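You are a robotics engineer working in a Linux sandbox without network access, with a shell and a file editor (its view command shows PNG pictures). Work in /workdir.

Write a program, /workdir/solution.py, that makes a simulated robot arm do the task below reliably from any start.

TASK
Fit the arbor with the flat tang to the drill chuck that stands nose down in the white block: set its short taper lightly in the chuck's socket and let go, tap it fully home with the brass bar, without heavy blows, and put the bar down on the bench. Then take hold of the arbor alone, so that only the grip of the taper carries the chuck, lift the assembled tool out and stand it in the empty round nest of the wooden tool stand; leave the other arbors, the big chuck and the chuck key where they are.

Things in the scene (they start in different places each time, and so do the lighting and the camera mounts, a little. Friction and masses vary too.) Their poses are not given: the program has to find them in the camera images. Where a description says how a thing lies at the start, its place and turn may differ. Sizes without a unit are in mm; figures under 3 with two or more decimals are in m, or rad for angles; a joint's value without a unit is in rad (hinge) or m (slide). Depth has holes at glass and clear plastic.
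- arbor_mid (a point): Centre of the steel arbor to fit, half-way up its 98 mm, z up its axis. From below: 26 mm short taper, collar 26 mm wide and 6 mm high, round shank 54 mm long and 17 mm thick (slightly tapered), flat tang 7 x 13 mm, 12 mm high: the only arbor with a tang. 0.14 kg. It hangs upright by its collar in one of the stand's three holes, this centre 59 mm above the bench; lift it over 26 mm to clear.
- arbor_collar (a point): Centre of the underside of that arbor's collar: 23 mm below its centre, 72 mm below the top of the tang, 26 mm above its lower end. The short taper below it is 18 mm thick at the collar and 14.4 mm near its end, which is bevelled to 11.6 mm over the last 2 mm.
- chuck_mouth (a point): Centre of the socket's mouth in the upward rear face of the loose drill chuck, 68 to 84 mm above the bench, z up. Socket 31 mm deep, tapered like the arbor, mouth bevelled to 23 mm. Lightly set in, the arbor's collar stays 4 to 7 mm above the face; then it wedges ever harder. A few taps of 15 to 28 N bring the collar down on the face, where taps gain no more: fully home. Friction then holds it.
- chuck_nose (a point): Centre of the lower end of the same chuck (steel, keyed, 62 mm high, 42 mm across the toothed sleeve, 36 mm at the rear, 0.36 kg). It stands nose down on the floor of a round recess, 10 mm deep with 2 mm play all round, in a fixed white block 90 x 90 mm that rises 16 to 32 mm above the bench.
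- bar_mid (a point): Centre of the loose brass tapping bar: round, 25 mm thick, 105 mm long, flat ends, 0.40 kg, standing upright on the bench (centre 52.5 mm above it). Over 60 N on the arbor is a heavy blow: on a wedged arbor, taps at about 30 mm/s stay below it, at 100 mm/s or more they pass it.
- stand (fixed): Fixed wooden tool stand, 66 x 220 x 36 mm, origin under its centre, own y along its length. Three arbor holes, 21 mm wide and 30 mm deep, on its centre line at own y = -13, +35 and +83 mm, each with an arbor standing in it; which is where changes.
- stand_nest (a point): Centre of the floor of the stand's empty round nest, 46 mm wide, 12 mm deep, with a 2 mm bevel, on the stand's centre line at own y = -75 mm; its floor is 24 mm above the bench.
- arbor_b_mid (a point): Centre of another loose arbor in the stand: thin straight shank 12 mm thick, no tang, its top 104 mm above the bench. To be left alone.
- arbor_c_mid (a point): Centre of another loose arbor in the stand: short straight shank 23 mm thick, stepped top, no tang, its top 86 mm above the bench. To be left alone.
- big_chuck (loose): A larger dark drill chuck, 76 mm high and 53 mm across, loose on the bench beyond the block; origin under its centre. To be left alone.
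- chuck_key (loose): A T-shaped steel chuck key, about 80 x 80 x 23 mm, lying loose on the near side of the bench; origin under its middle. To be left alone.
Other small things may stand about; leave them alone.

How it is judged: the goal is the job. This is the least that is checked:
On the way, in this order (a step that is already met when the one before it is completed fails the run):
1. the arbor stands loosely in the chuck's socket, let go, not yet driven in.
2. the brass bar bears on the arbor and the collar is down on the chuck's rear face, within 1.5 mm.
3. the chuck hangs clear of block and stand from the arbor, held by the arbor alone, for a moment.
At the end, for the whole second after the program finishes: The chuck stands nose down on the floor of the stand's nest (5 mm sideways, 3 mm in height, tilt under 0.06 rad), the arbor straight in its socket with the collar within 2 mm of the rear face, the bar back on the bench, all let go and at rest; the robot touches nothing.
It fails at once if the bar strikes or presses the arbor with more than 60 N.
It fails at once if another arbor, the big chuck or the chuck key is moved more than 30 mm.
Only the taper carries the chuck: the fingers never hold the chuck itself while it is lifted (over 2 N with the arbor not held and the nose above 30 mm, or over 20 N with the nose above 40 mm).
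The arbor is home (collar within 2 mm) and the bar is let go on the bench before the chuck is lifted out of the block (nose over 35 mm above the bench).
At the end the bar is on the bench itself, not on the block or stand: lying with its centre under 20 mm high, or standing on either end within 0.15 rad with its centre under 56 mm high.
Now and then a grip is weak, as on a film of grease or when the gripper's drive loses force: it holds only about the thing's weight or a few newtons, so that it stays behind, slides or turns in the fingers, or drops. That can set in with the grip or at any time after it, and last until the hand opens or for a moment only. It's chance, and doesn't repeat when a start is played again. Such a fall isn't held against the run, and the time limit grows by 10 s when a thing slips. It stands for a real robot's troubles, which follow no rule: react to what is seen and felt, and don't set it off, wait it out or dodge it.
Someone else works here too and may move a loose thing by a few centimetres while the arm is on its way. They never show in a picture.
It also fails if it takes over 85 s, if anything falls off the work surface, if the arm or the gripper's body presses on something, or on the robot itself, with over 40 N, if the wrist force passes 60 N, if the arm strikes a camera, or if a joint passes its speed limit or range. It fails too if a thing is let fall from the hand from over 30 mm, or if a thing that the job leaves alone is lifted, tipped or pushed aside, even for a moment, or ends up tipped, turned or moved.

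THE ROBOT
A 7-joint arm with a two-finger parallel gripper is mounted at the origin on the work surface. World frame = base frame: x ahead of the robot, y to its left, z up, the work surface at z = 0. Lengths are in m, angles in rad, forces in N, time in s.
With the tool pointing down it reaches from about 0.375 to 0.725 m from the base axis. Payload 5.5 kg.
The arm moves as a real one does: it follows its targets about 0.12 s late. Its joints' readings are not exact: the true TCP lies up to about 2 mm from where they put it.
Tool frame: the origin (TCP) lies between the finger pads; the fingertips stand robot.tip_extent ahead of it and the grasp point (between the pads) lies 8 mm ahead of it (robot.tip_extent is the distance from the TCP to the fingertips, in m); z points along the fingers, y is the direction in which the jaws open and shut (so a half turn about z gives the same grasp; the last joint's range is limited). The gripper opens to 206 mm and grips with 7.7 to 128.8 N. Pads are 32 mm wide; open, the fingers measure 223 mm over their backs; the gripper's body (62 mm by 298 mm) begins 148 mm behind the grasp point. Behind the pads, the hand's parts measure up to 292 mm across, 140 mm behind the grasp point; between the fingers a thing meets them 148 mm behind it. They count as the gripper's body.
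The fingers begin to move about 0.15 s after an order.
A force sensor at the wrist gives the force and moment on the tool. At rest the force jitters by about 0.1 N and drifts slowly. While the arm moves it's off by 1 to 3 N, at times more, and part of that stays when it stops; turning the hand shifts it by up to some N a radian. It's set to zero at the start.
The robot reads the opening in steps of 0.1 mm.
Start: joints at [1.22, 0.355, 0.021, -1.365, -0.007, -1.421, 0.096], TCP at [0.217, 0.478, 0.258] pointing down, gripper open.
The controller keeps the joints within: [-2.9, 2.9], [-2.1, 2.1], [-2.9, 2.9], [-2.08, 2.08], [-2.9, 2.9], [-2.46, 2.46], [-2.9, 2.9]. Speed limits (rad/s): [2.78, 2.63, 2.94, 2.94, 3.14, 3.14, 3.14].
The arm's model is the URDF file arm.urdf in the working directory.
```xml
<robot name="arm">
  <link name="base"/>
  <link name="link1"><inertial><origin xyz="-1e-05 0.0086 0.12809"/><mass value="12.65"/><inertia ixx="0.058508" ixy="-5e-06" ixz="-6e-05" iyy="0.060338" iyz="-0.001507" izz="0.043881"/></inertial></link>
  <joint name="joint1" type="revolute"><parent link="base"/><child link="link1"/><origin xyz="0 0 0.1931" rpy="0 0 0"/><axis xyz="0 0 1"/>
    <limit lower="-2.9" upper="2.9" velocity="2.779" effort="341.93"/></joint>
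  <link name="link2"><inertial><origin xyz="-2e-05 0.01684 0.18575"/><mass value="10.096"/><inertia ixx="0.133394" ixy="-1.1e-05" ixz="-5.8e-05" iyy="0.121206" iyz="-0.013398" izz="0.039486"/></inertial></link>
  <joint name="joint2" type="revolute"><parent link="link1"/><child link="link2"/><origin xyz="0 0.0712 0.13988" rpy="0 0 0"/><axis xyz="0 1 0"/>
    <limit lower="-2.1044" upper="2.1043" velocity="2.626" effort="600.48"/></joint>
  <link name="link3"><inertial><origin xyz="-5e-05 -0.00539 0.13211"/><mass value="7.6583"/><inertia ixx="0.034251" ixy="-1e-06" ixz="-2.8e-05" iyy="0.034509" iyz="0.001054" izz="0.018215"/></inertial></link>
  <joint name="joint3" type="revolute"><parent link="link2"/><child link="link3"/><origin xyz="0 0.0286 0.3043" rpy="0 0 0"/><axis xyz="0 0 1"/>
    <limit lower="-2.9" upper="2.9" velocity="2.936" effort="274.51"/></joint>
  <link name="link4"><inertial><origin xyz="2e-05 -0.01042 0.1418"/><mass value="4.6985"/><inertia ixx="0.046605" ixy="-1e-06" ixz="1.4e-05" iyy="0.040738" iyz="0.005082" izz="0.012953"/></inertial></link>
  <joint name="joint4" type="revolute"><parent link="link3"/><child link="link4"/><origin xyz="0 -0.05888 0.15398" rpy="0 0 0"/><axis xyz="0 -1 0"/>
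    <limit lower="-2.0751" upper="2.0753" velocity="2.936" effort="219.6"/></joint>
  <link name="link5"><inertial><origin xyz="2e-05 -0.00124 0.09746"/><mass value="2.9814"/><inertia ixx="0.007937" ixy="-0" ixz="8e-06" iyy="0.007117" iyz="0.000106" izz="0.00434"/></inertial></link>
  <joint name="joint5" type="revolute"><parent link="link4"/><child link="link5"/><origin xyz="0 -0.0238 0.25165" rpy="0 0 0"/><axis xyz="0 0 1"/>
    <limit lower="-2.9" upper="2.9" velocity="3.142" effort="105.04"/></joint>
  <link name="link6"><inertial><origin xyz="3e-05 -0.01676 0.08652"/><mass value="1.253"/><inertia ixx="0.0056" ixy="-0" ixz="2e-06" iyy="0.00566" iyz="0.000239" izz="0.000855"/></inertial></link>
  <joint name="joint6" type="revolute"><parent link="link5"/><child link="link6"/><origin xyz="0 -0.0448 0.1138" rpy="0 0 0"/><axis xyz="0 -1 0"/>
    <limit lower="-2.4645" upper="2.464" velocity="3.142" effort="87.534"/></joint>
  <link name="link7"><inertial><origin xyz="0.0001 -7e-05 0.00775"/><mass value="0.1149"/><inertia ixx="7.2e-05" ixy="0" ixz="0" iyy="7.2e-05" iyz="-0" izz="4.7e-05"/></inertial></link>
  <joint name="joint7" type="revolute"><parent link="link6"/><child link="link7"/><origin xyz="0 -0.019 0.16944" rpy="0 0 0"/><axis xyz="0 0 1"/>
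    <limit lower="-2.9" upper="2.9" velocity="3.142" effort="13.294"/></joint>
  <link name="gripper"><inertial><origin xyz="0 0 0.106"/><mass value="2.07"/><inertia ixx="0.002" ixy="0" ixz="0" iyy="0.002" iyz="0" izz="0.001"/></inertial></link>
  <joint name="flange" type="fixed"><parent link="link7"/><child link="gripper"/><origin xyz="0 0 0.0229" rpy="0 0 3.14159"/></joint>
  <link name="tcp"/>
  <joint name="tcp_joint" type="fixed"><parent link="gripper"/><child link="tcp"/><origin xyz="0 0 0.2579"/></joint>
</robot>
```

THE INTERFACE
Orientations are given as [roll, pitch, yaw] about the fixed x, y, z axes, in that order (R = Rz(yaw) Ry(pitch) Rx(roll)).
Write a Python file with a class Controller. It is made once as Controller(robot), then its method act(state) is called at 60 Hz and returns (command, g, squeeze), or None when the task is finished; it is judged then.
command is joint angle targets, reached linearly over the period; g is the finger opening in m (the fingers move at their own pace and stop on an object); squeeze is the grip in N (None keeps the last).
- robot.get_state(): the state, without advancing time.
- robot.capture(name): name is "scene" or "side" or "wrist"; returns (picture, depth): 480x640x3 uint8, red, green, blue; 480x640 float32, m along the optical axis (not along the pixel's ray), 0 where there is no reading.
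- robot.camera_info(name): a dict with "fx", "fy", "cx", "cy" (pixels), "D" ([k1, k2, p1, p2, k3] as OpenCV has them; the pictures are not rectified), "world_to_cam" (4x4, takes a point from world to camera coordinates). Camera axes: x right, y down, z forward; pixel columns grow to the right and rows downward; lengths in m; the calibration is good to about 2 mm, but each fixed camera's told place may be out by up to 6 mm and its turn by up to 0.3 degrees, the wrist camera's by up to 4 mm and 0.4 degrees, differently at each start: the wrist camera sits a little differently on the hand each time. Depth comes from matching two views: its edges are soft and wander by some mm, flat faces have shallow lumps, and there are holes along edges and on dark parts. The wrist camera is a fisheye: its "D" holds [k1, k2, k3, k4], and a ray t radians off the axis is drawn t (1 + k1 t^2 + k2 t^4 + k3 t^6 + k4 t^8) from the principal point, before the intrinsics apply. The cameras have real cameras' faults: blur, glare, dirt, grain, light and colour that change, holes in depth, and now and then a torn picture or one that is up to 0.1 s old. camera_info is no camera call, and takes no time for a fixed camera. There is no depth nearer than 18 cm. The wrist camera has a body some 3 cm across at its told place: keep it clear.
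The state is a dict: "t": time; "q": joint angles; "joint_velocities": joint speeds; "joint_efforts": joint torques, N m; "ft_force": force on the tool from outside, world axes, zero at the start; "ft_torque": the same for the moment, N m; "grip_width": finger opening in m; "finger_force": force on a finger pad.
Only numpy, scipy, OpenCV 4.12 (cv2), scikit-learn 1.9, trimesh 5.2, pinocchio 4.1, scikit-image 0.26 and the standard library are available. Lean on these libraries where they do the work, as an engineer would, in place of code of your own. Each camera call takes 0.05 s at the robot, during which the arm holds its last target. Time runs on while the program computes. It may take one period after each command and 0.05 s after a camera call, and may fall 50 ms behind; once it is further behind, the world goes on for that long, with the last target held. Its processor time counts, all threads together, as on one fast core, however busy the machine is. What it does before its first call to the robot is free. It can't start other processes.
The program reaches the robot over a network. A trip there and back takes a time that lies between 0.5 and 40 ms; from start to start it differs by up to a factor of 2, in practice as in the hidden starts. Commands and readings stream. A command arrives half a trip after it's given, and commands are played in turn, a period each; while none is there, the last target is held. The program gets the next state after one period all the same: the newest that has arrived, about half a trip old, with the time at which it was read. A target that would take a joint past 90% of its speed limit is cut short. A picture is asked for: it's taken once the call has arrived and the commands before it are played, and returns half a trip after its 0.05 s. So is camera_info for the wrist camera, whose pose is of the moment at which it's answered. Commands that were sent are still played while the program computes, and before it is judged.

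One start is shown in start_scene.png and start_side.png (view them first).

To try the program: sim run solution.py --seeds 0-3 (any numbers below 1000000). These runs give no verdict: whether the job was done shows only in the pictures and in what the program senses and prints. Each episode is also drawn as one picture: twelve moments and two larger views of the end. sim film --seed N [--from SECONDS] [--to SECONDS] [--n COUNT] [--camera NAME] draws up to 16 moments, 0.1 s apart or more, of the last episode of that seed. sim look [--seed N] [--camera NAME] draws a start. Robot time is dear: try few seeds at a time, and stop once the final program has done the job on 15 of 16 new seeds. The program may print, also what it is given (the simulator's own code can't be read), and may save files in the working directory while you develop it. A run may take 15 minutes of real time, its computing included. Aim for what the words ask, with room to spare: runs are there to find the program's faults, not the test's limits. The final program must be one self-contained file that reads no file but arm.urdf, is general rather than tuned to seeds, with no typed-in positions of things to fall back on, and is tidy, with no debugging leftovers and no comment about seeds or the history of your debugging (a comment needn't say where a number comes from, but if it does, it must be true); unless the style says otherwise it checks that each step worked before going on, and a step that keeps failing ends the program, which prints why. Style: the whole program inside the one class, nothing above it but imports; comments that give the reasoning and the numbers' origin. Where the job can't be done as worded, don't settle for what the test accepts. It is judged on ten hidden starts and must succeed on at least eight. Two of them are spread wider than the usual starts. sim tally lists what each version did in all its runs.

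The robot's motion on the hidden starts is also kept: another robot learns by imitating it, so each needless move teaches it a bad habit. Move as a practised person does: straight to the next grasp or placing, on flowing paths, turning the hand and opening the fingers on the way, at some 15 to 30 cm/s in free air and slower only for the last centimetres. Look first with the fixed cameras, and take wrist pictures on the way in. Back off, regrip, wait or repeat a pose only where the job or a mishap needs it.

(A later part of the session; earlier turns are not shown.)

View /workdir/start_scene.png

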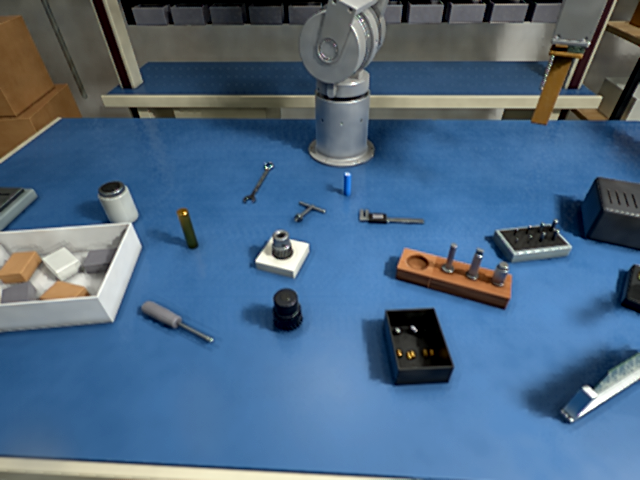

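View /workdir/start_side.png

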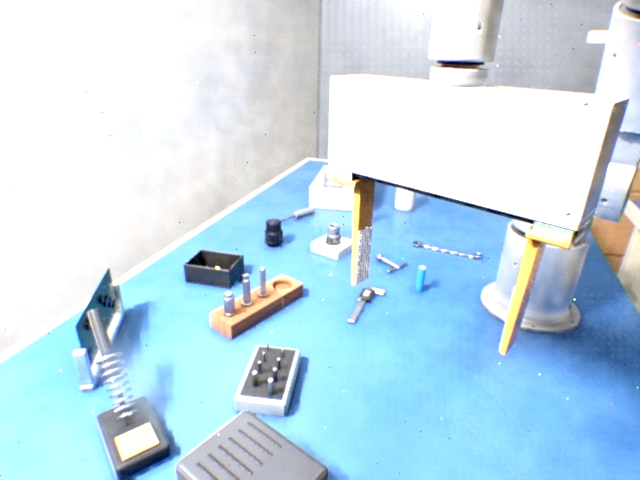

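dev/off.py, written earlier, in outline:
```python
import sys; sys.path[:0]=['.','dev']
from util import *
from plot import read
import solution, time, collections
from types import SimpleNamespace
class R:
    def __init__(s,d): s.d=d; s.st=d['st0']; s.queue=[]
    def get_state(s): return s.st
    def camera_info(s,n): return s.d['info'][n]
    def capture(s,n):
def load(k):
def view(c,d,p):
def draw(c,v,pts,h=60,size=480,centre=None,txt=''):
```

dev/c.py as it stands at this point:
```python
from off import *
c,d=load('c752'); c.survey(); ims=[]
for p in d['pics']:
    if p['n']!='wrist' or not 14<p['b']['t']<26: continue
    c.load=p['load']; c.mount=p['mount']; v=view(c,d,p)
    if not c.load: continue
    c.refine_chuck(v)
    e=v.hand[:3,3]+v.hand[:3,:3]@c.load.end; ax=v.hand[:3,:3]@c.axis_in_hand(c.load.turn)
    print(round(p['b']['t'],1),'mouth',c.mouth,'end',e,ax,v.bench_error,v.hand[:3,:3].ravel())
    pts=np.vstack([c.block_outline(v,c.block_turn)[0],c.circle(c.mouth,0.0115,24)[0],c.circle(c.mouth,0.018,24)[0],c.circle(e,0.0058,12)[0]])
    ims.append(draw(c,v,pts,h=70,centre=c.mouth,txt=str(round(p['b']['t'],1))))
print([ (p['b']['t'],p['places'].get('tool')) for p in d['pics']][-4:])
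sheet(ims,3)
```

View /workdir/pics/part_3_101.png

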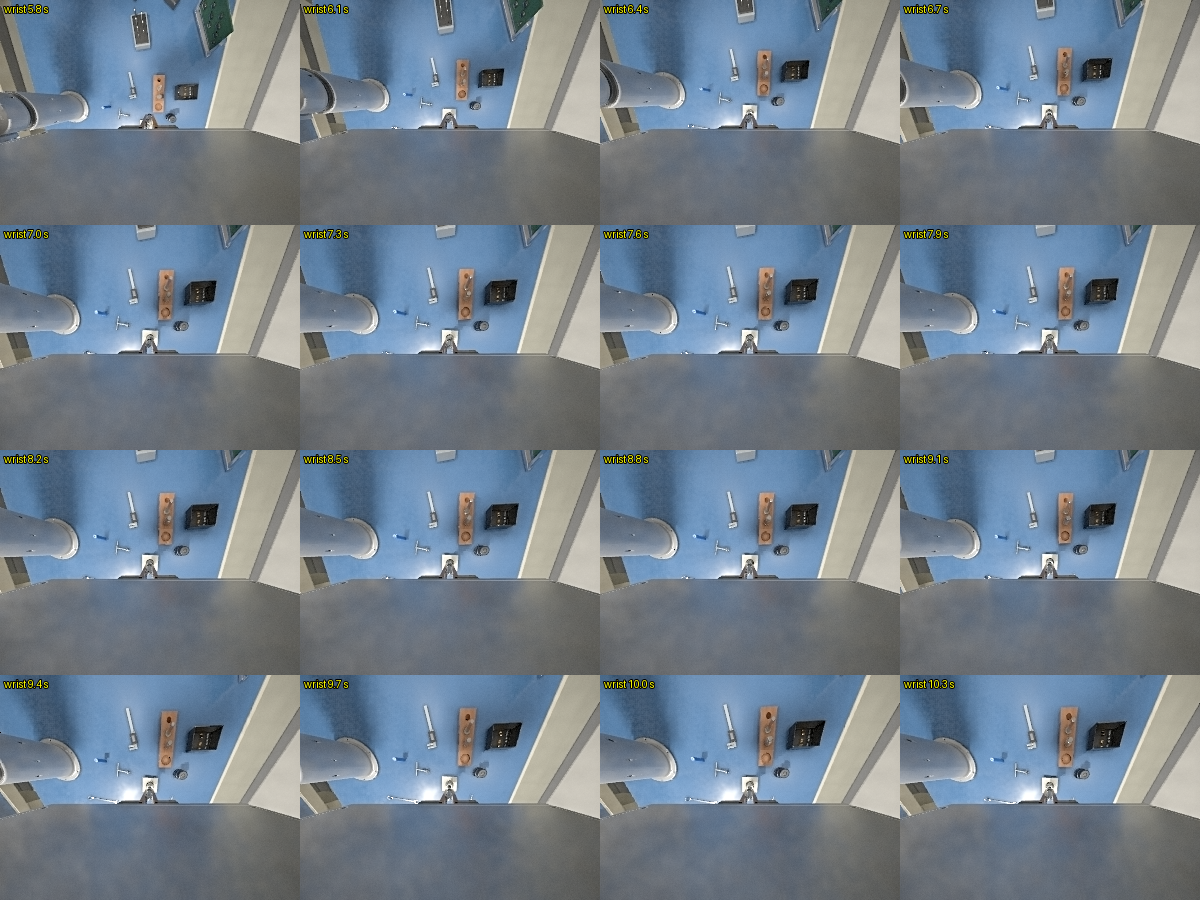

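```bash
cd /workdir && (cat solution.py dev/wrap.py; cat <<'E'

_L=Controller
class Controller(_L):
    def inject(s,r): return None if 'tool' in s.places else r
E
) > dev/fc.py && sim run dev/fc.py --seeds 101
```

```text
seed 101: ran (10.2 s, 0.17 s of it while the program computed)
  peaks (forces smoothed over 0.04 s; joint_speed as a share of its limit): {'wrist_N': 10.78, 'joint_speed': 0.31}
  printed:
    log 8ff6
       felt True 1.4mm F[ 1.3 -0.8  1. ]
      8.9 s  the arbor stands in the socket, its collar 7.4 mm above the face
seed 101 drawn, picture: /workdir/pics/film_34_101.png
1 run
```

```bash
cd /workdir && python3 dev/plot.py 8ff6 3.5 9; cat > dev/c.py <<'E'
from off import *
ims=[]
for k in sys.argv[1:]:
  c,d=load(k); c.survey()
  for p in d['pics']:
    if p['n']!='wrist' or not 5<p['b']['t']<13: continue
    c.load=p['load']; c.mount=p['mount']
    if c.apart(fk(p['b']['q'])[:3,3],c.mouth)>0.02: continue
    v=view(c,d,p); c.refine_chuck(v); hand=fk(p['b']['q'])
    print(k,round(p['b']['t'],1),'mouth',c.mouth,'tcp',hand[:3,3],c.load and (c.load.end,c.fit_load(v)))
    pts=np.vstack([c.block_outline(v,c.block_turn)[0],c.circle(c.mouth,0.018,24)[0]])
    ims.append(draw(c,v,pts,h=45,centre=c.mouth-(0,0,.03),txt=k+' '+str(round(p['b']['t'],1))))
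sheet(ims,4)
E
python3 dev/c.py 8ff6 cb7f 72c2 7ff7 39de ad15
```

View /workdir/pics/p.png

View /workdir/pics/t.png

```text
8ff6 6.4 mouth [ 0.5126 -0.1039  0.0733] tcp [ 0.5119 -0.1017  0.1673] (array([0.0001, 0.    , 0.0625]), array([ 1.2455,  0.0852, -1.4482]))
8ff6 8.9 mouth [ 0.5133 -0.1037  0.0735] tcp [ 0.5134 -0.1043  0.1164] None
cb7f 6.2 mouth [ 0.5599 -0.1159  0.0716] tcp [ 0.5505 -0.1153  0.1652] (array([-0.0013,  0.    ,  0.0616]), array([-0.1279,  0.1772, -0.3755]))
cb7f 8.7 mouth [ 0.5601 -0.1159  0.0718] tcp [ 0.5607 -0.1145  0.1136] None
72c2 6.1 mouth [ 0.5779 -0.1352  0.0753] tcp [ 0.5745 -0.134   0.1673] (array([-0.0002,  0.    ,  0.0616]), array([0.3658, 0.0023, 1.6856]))
72c2 8.6 mouth [ 0.5777 -0.1349  0.0754] tcp [ 0.5777 -0.1344  0.1176] None
7ff7 6.3 mouth [ 0.5319 -0.0756  0.0729] tcp [ 0.5269 -0.0778  0.167 ] (array([-0.0001,  0.    ,  0.0623]), array([0.1642, 0.0038, 0.5945]))
7ff7 8.8 mouth [ 0.5311 -0.0754  0.0731] tcp [ 0.5324 -0.0751  0.1153] None
39de 6.6 mouth [ 0.4947 -0.1251  0.0724] tcp [ 0.4946 -0.1236  0.1655] (array([-0.0002,  0.    ,  0.0625]), array([-0.0303,  0.0933, -1.1558]))
39de 9.1 mouth [ 0.4944 -0.1267  0.0725] tcp [ 0.4956 -0.1243  0.1145] None
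ad15 6.2 mouth [ 0.5453 -0.1075  0.0781] tcp [ 0.5479 -0.1046  0.1718] (array([0.0019, 0.    , 0.0616]), array([-0.4221, -0.0985,  0.5843]))
ad15 8.7 mouth [ 0.5451 -0.1062  0.0782] tcp [ 0.545  -0.1097  0.1197] None
```

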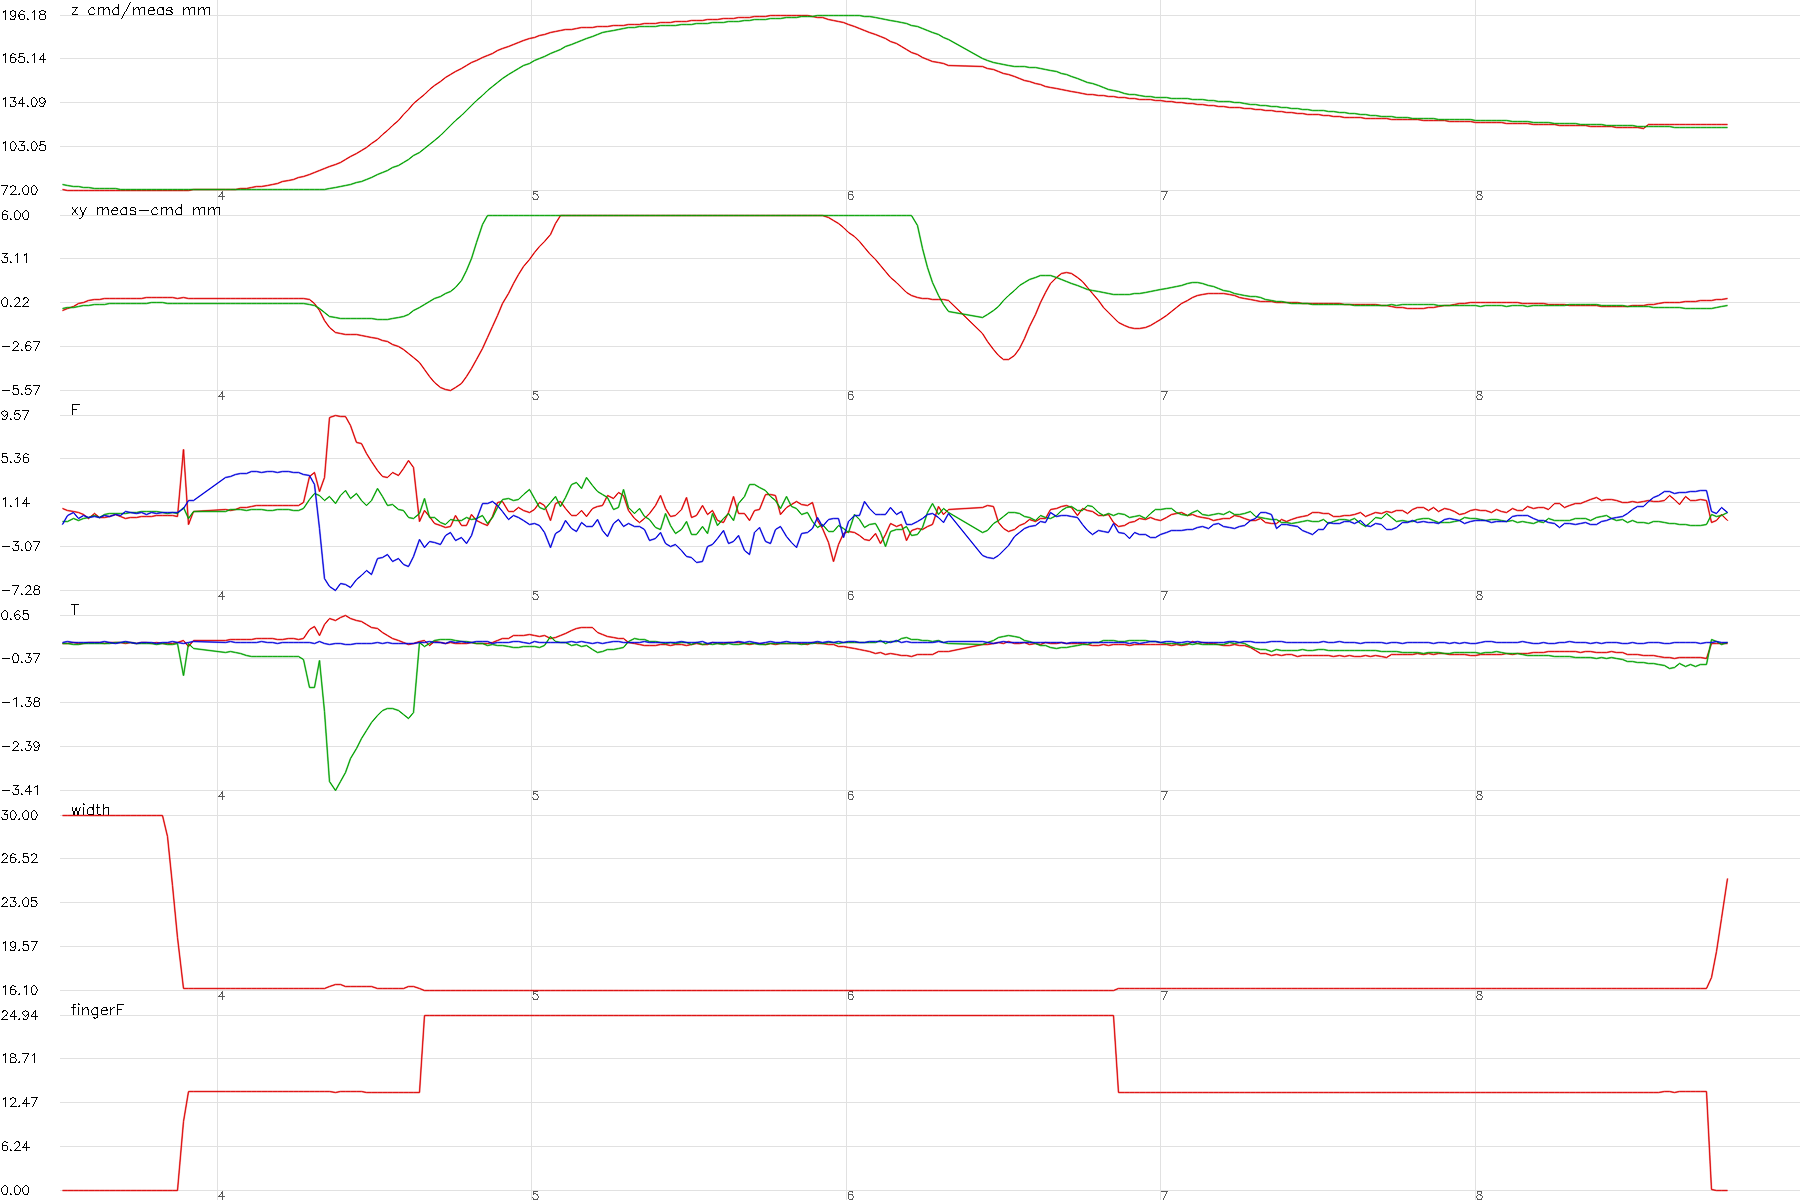

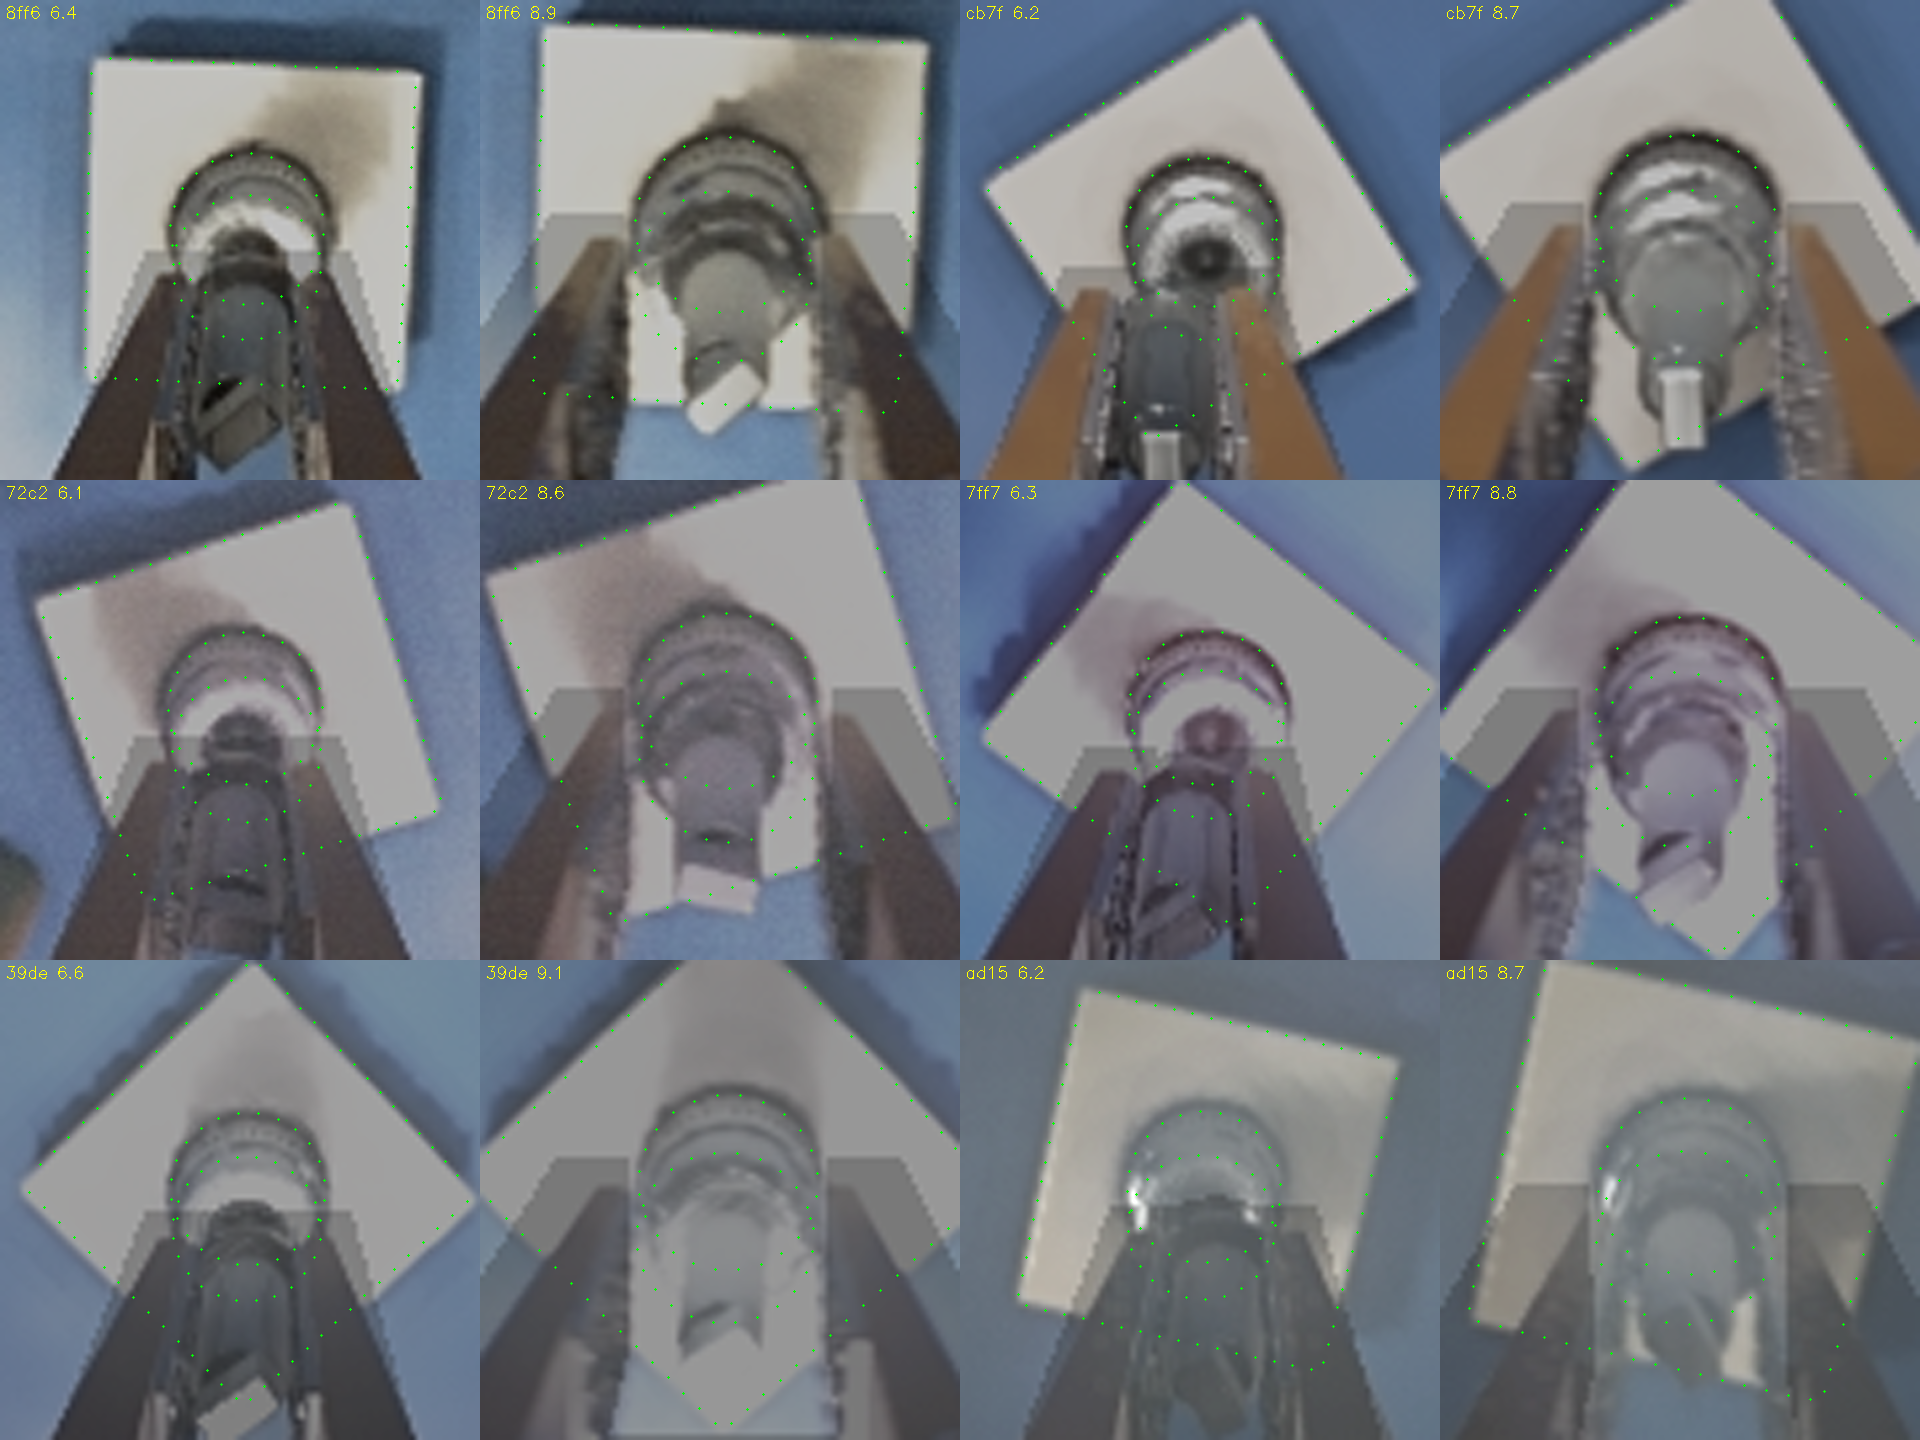

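```bash
cd /workdir && sim run solution.py --seeds 104-107
```

```text
seed 104: ran (35.25 s, 0.19 s of it while the program computed)
  peaks (forces smoothed over 0.04 s; joint_speed as a share of its limit): {'wrist_N': 44.71, 'joint_speed': 0.23}
  printed:
      8.8 s  the arbor stands in the socket, its collar 6.6 mm above the face
     21.4 s  taps of [20, 29, 36, 45, 51] N; the last gained 0.17 mm: home
     25.3 s  the bar is back on the bench
     27.5 s  the tang's height puts the collar -0.1 mm above the face
     33.9 s  done: the tool stands in the nest, 0.6 mm off centre
seed 105: ran (37.64 s, 0.2 s of it while the program computed)
  peaks (forces smoothed over 0.04 s; joint_speed as a share of its limit): {'wrist_N': 46.33, 'joint_speed': 0.28}; upsets: ['bar was moved 29 mm at 11.0 s']
  printed:
      9.5 s  the arbor stands in the socket, its collar 6.3 mm above the face
     13.3 s  the bar slips
     23.6 s  taps of [21, 31, 38, 47, 52] N; the last gained 0.13 mm: home
     27.3 s  the bar is back on the bench
     29.3 s  the tang's height puts the collar 0.9 mm above the face
     36.3 s  done: the tool stands in the nest, 0.7 mm off centre
seed 106: ran (35.38 s, 0.22 s of it while the program computed)
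  peaks (forces smoothed over 0.04 s; joint_speed as a share of its limit): {'wrist_N': 47.64, 'joint_speed': 0.28}
  printed:
      9.1 s  the arbor stands in the socket, its collar 6.8 mm above the face
     22.2 s  taps of [21, 30, 37, 44, 52, 52] N; the last gained 0.01 mm: home
     25.6 s  the bar is back on the bench
     27.5 s  the tang's height puts the collar 0.6 mm above the face
     34.1 s  done: the tool stands in the nest, 1.3 mm off centre
seed 107: ran (33.12 s, 0.2 s of it while the program computed)
  peaks (forces smoothed over 0.04 s; joint_speed as a share of its limit): {'wrist_N': 45.35, 'joint_speed': 0.35}
  printed:
      9.5 s  the arbor stands in the socket, its collar 6.9 mm above the face
     20.7 s  taps of [20, 28, 36, 46, 51] N; the last gained 0.10 mm: home
     23.8 s  the bar is back on the bench
     25.3 s  the tang's height puts the collar 0.3 mm above the face
     31.8 s  done: the tool stands in the nest, 0.8 mm off centre
seed 104 drawn, picture: /workdir/pics/film_38_104.png
seed 105 drawn, picture: /workdir/pics/film_38_105.png
seed 106 drawn, picture: /workdir/pics/film_38_106.png
seed 107 drawn, picture: /workdir/pics/film_38_107.png
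4 run
```

```bash
cd /workdir && sim run solution.py --seeds 108-111
```

```text
seed 108: ran (36.15 s, 0.19 s of it while the program computed)
  peaks (forces smoothed over 0.04 s; joint_speed as a share of its limit): {'wrist_N': 46.15, 'joint_speed': 0.27}; upsets: ['bar was moved 27 mm at 9.9 s']
  printed:
      8.8 s  the arbor stands in the socket, its collar 6.4 mm above the face
     14.9 s  the bar has shifted in the fingers by 3 mm and -0.02 rad
     21.4 s  taps of [21, 29, 37, 46, 52] N; the last gained 0.11 mm: home
     25.3 s  the bar is back on the bench
     27.4 s  the tang's height puts the collar 0.5 mm above the face
     28.9 s  the tool slips
     34.8 s  done: the tool stands in the nest, 0.3 mm off centre
seed 109: ran (36.34 s, 0.19 s of it while the program computed)
  peaks (forces smoothed over 0.04 s; joint_speed as a share of its limit): {'wrist_N': 46.58, 'joint_speed': 0.28}
  printed:
      6.6 s  the arbor has shifted in the fingers by 34 mm and 0.00 rad
      7.5 s  the arbor has shifted in the fingers by 2 mm and 0.12 rad
     11.1 s  the arbor stands in the socket, its collar 5.7 mm above the face
     16.3 s  the bar has shifted in the fingers by 2 mm and -0.01 rad
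     22.8 s  taps of [20, 29, 37, 47, 51] N; the last gained 0.13 mm: home
     26.3 s  the bar is back on the bench
     28.1 s  the tang's height puts the collar 0.2 mm above the face
     35.0 s  done: the tool stands in the nest, 0.9 mm off centre
seed 110: ran (34.44 s, 0.19 s of it while the program computed)
  peaks (forces smoothed over 0.04 s; joint_speed as a share of its limit): {'wrist_N': 46.09, 'joint_speed': 0.29}
  printed:
      9.1 s  the arbor stands in the socket, its collar 6.6 mm above the face
     21.6 s  taps of [21, 29, 37, 45, 52, 52] N; the last gained 0.04 mm: home
     24.8 s  the bar is back on the bench
     26.3 s  the tang's height puts the collar 0.8 mm above the face
     33.1 s  done: the tool stands in the nest, 0.5 mm off centre
seed 111: ran (33.22 s, 0.19 s of it while the program computed)
  peaks (forces smoothed over 0.04 s; joint_speed as a share of its limit): {'wrist_N': 45.38, 'joint_speed': 0.36}
  printed:
      8.8 s  the arbor stands in the socket, its collar 7.0 mm above the face
     20.5 s  taps of [21, 29, 36, 43, 51] N; the last gained 0.19 mm: home
     23.8 s  the bar is back on the bench
     25.5 s  the tang's height puts the collar 1.1 mm above the face
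     31.9 s  done: the tool stands in the nest, 1.2 mm off centre
seed 108 drawn, picture: /workdir/pics/film_42_108.png
seed 109 drawn, picture: /workdir/pics/film_42_109.png
seed 110 drawn, picture: /workdir/pics/film_42_110.png
seed 111 drawn, picture: /workdir/pics/film_42_111.png
4 run
```

```bash
cd /workdir && sim run solution.py --seeds 112-115; sim tally | tail -8
```

```text
seed 112: ran (34.74 s, 0.18 s of it while the program computed)
  peaks (forces smoothed over 0.04 s; joint_speed as a share of its limit): {'wrist_N': 46.51, 'joint_speed': 0.28}
  printed:
      9.2 s  the arbor stands in the socket, its collar 6.7 mm above the face
     21.2 s  taps of [23, 31, 39, 46, 52] N; the last gained 0.13 mm: home
     24.7 s  the bar is back on the bench
     26.5 s  the tang's height puts the collar 0.9 mm above the face
     33.4 s  done: the tool stands in the nest, 0.5 mm off centre
seed 113: ran (37.86 s, 0.17 s of it while the program computed)
  peaks (forces smoothed over 0.04 s; joint_speed as a share of its limit): {'wrist_N': 47.14, 'joint_speed': 0.35}
  printed:
     10.4 s  the arbor stands in the socket, its collar 8.4 mm above the face
     24.4 s  taps of [22, 31, 38, 46, 53, 52] N; the last gained 0.03 mm: home
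     28.2 s  the bar is back on the bench
     30.2 s  the tang's height puts the collar 1.3 mm above the face
     36.5 s  done: the tool stands in the nest, 0.1 mm off centre
seed 114: ran (34.94 s, 0.18 s of it while the program computed)
  peaks (forces smoothed over 0.04 s; joint_speed as a share of its limit): {'wrist_N': 46.5, 'joint_speed': 0.4}
  printed:
      8.8 s  the arbor stands in the socket, its collar 6.6 mm above the face
     21.1 s  taps of [21, 29, 36, 46, 52] N; the last gained 0.14 mm: home
     24.9 s  the bar is back on the bench
     26.9 s  the tang's height puts the collar -0.2 mm above the face
     33.6 s  done: the tool stands in the nest, 0.4 mm off centre
seed 115: ran (36.23 s, 0.18 s of it while the program computed)
  peaks (forces smoothed over 0.04 s; joint_speed as a share of its limit): {'wrist_N': 45.98, 'joint_speed': 0.39}
  printed:
      8.7 s  the arbor stands in the socket, its collar 7.0 mm above the face
     10.4 s  the bar no longer stands on the bench
     22.1 s  taps of [20, 28, 35, 43, 51, 52] N; the last gained 0.06 mm: home
     25.6 s  the bar is back on the bench
     27.4 s  the tang's height puts the collar 0.1 mm above the face
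     28.9 s  the tool slips
     34.9 s  done: the tool stands in the nest, 0.6 mm off centre
seed 112 drawn, picture: /workdir/pics/film_46_112.png
seed 113 drawn, picture: /workdir/pics/film_46_113.png
seed 114 drawn, picture: /workdir/pics/film_46_114.png
seed 115 drawn, picture: /workdir/pics/film_46_115.png
4 run
version 10, dev/run.py: 4 runs, on seeds 13-16; peak wrist force 45 N, highest fall 1 mm, largest shift of a thing to be left alone 0 mm
version 11, dev/fa.py: 1 runs, on seeds 13; peak wrist force 58 N, highest fall 110 mm, largest shift of a thing to be left alone 0 mm
version 12, dev/fb.py: 1 runs, on seeds 16; peak wrist force 60 N, highest fall 0 mm, largest shift of a thing to be left alone 0 mm
version 13, dev/fb.py: 1 runs, on seeds 16; peak wrist force 48 N, highest fall 78 mm, largest shift of a thing to be left alone 0 mm
version 14, dev/fa.py: 1 runs, on seeds 17; peak wrist force 46 N, highest fall 79 mm, largest shift of a thing to be left alone 0 mm
version 15, dev/fb.py: 1 runs, on seeds 18; peak wrist force 46 N, highest fall 113 mm, largest shift of a thing to be left alone 0 mm
version 16, solution.py as it stands: 16 runs, on seeds 100-115; peak wrist force 48 N, highest fall 1 mm, largest shift of a thing to be left alone 0 mm
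version 17, dev/fc.py: 1 runs, on seeds 101; peak wrist force 11 N, highest fall 0 mm, largest shift of a thing to be left alone 0 mm
```

```bash
cd /workdir && python3 - <<'E'
import cv2,glob,numpy as np
ims=[]
for s in range(100,116):
    f=[g for g in sorted(glob.glob(f'pics/film_*_{s}.png')) if 'film_34_' not in g][-1]
    im=cv2.imread(f)[675:,600:][130:370,150:450]; im=cv2.resize(im,None,fx=1.6,fy=1.6,interpolation=cv2.INTER_CUBIC)
    cv2.putText(im,str(s),(5,22),0,.8,(0,255,255),2); ims.append(im)
cv2.imwrite('pics/ends.png',np.vstack([np.hstack(ims[i:i+4]) for i in range(0,16,4)]))
E
sim film --seed 109 --from 4.5 --to 11.5 --n 16 --camera side; cat solution.py dev/wrap.py > dev/run.py; sim run dev/run.py --seeds 115
```

View /workdir/pics/ends.png

```text
picture: /workdir/pics/part_4_109.png
seed 115: ran (33.21 s, 0.17 s of it while the program computed)
  peaks (forces smoothed over 0.04 s; joint_speed as a share of its limit): {'wrist_N': 44.13, 'joint_speed': 0.39}
  printed:
    log 02c2
       felt True 0.8mm F[0.  1.  1.4]
      8.7 s  the arbor stands in the socket, its collar 6.8 mm above the face
       tap 18->20N 3.16;   tap 26->29N 2.19;   tap 35->36N 1.38;   tap 42->43N 0.62;   tap 49->51N 0.46; 20.5 s  taps of [20, 29, 36, 43, 51] N; the last gained 0.16 mm: home
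       felt True 0.3mm F[0.3 0.3 0.9]
     23.9 s  the bar is back on the bench
     25.7 s  the tang's height puts the collar 0.5 mm above the face
       felt True 0.3mm F[ 0.1 -0.2 -2.2]
     31.9 s  done: the tool stands in the nest, 0.5 mm off centre
seed 115 drawn, picture: /workdir/pics/film_47_115.png
1 run
```

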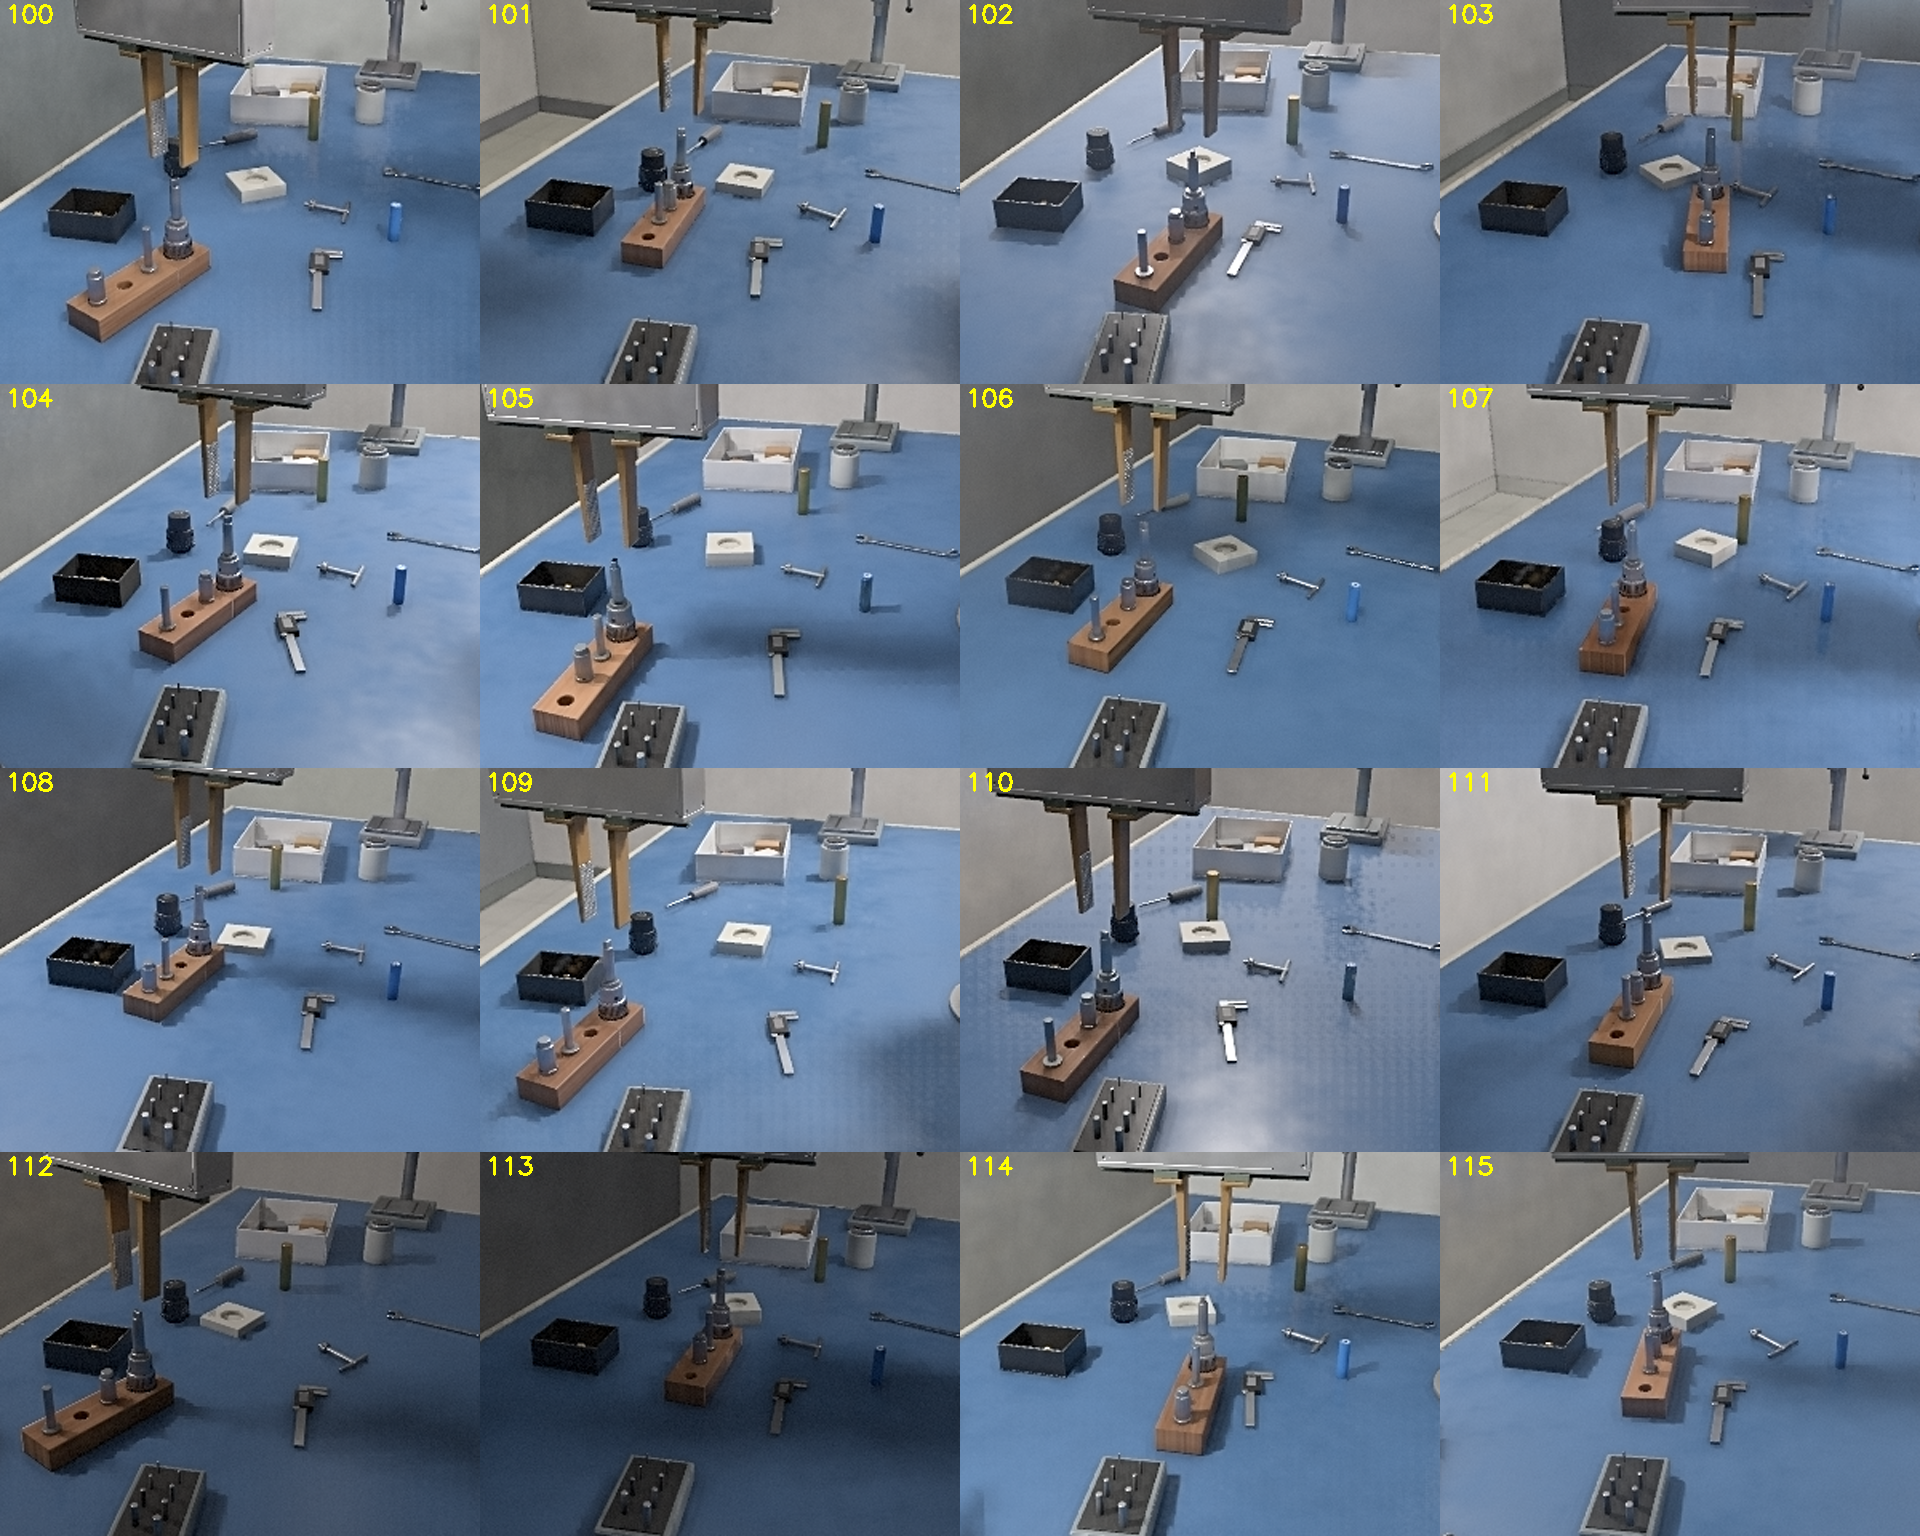

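View /workdir/pics/part_4_109.png

```bash
cd /workdir && cat > dev/e.py <<'E'
from off import *
for k in ('02c2','cb7f','72c2','7ff7','39de','c752','ad15'):
    c,d=load(k); c.survey()
    for p in d['pics']:
        if p['n']=='wrist' and 0.09<p['b']['grip_width']<0.11:
            c.mount=p['mount']; v=view(c,d,p); P=c.cloud(v,c.places['bar'],0.11,warmth=True)
            for top in c.peaks(P,0.085,0.118):
                a=c.apart(P,top); body=P[(a<.018)&(P[:,2]>.05)]; ring=P[(a>.025)&(a<.045),2]
                print(k,round(p['b']['t'],1),top,len(body),len(ring),round(np.mean(ring<.02),2),round(np.percentile(body[:,3],90),2),'max z',P[:,2].max().round(4))
E
python3 dev/e.py; grep -n -i "seed\b\|debug\|todo" solution.py; sim tally | tail -3
```

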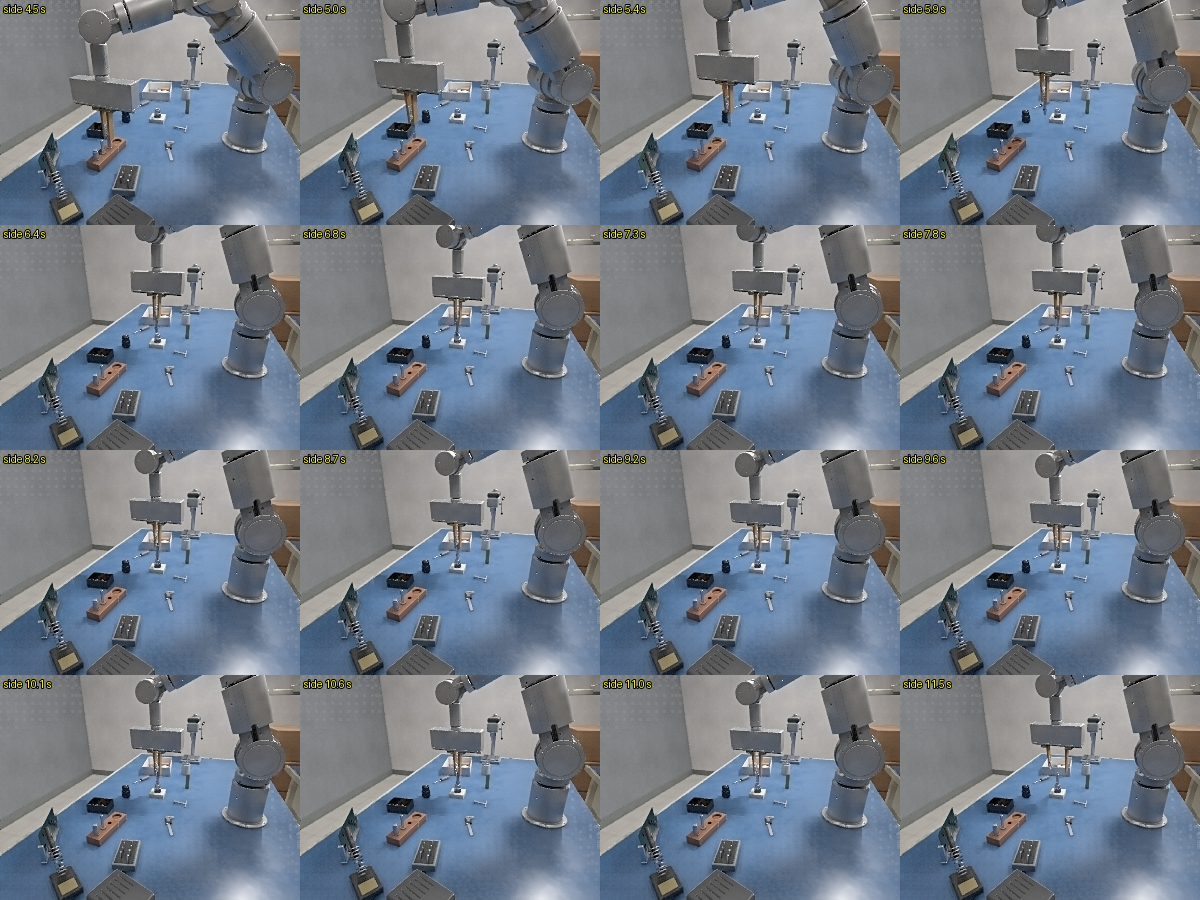

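```text
02c2 10.4 [ 0.5166 -0.2723  0.1049] 362 1434 0.98 0.32 max z 0.1895
cb7f 10.7 [ 0.3431 -0.3097  0.105 ] 377 1365 0.99 0.31 max z 0.1069
72c2 9.9 [ 0.5211 -0.2079  0.1049] 349 1472 0.97 0.18 max z 0.1542
7ff7 10.4 [ 0.4504 -0.209   0.1044] 380 1516 0.99 0.13 max z 0.1064
39de 10.8 [ 0.5332 -0.325   0.1055] 424 1437 0.99 0.08 max z 0.1068
c752 27.5 [ 0.4749 -0.284   0.1053] 390 1463 0.99 0.47 max z 0.1065
ad15 11.0 [ 0.3667 -0.3843  0.1055] 381 1531 0.99 0.33 max z 0.1072
743:        seed = np.array([bearing, 0.4, 0.0, -1.4, 0.0, -1.3, (bearing - yaw + np.pi) % (2 * np.pi) - np.pi])
744:        q = self.inverse(pos, rot, seed, rounds=16, centring=0.3)
version 16, solution.py as it stands: 16 runs, on seeds 100-115; peak wrist force 48 N, highest fall 1 mm, largest shift of a thing to be left alone 0 mm
version 17, dev/fc.py: 1 runs, on seeds 101; peak wrist force 11 N, highest fall 0 mm, largest shift of a thing to be left alone 0 mm
version 18, dev/run.py: 1 runs, on seeds 115; peak wrist force 44 N, highest fall 1 mm, largest shift of a thing to be left alone 0 mm
```

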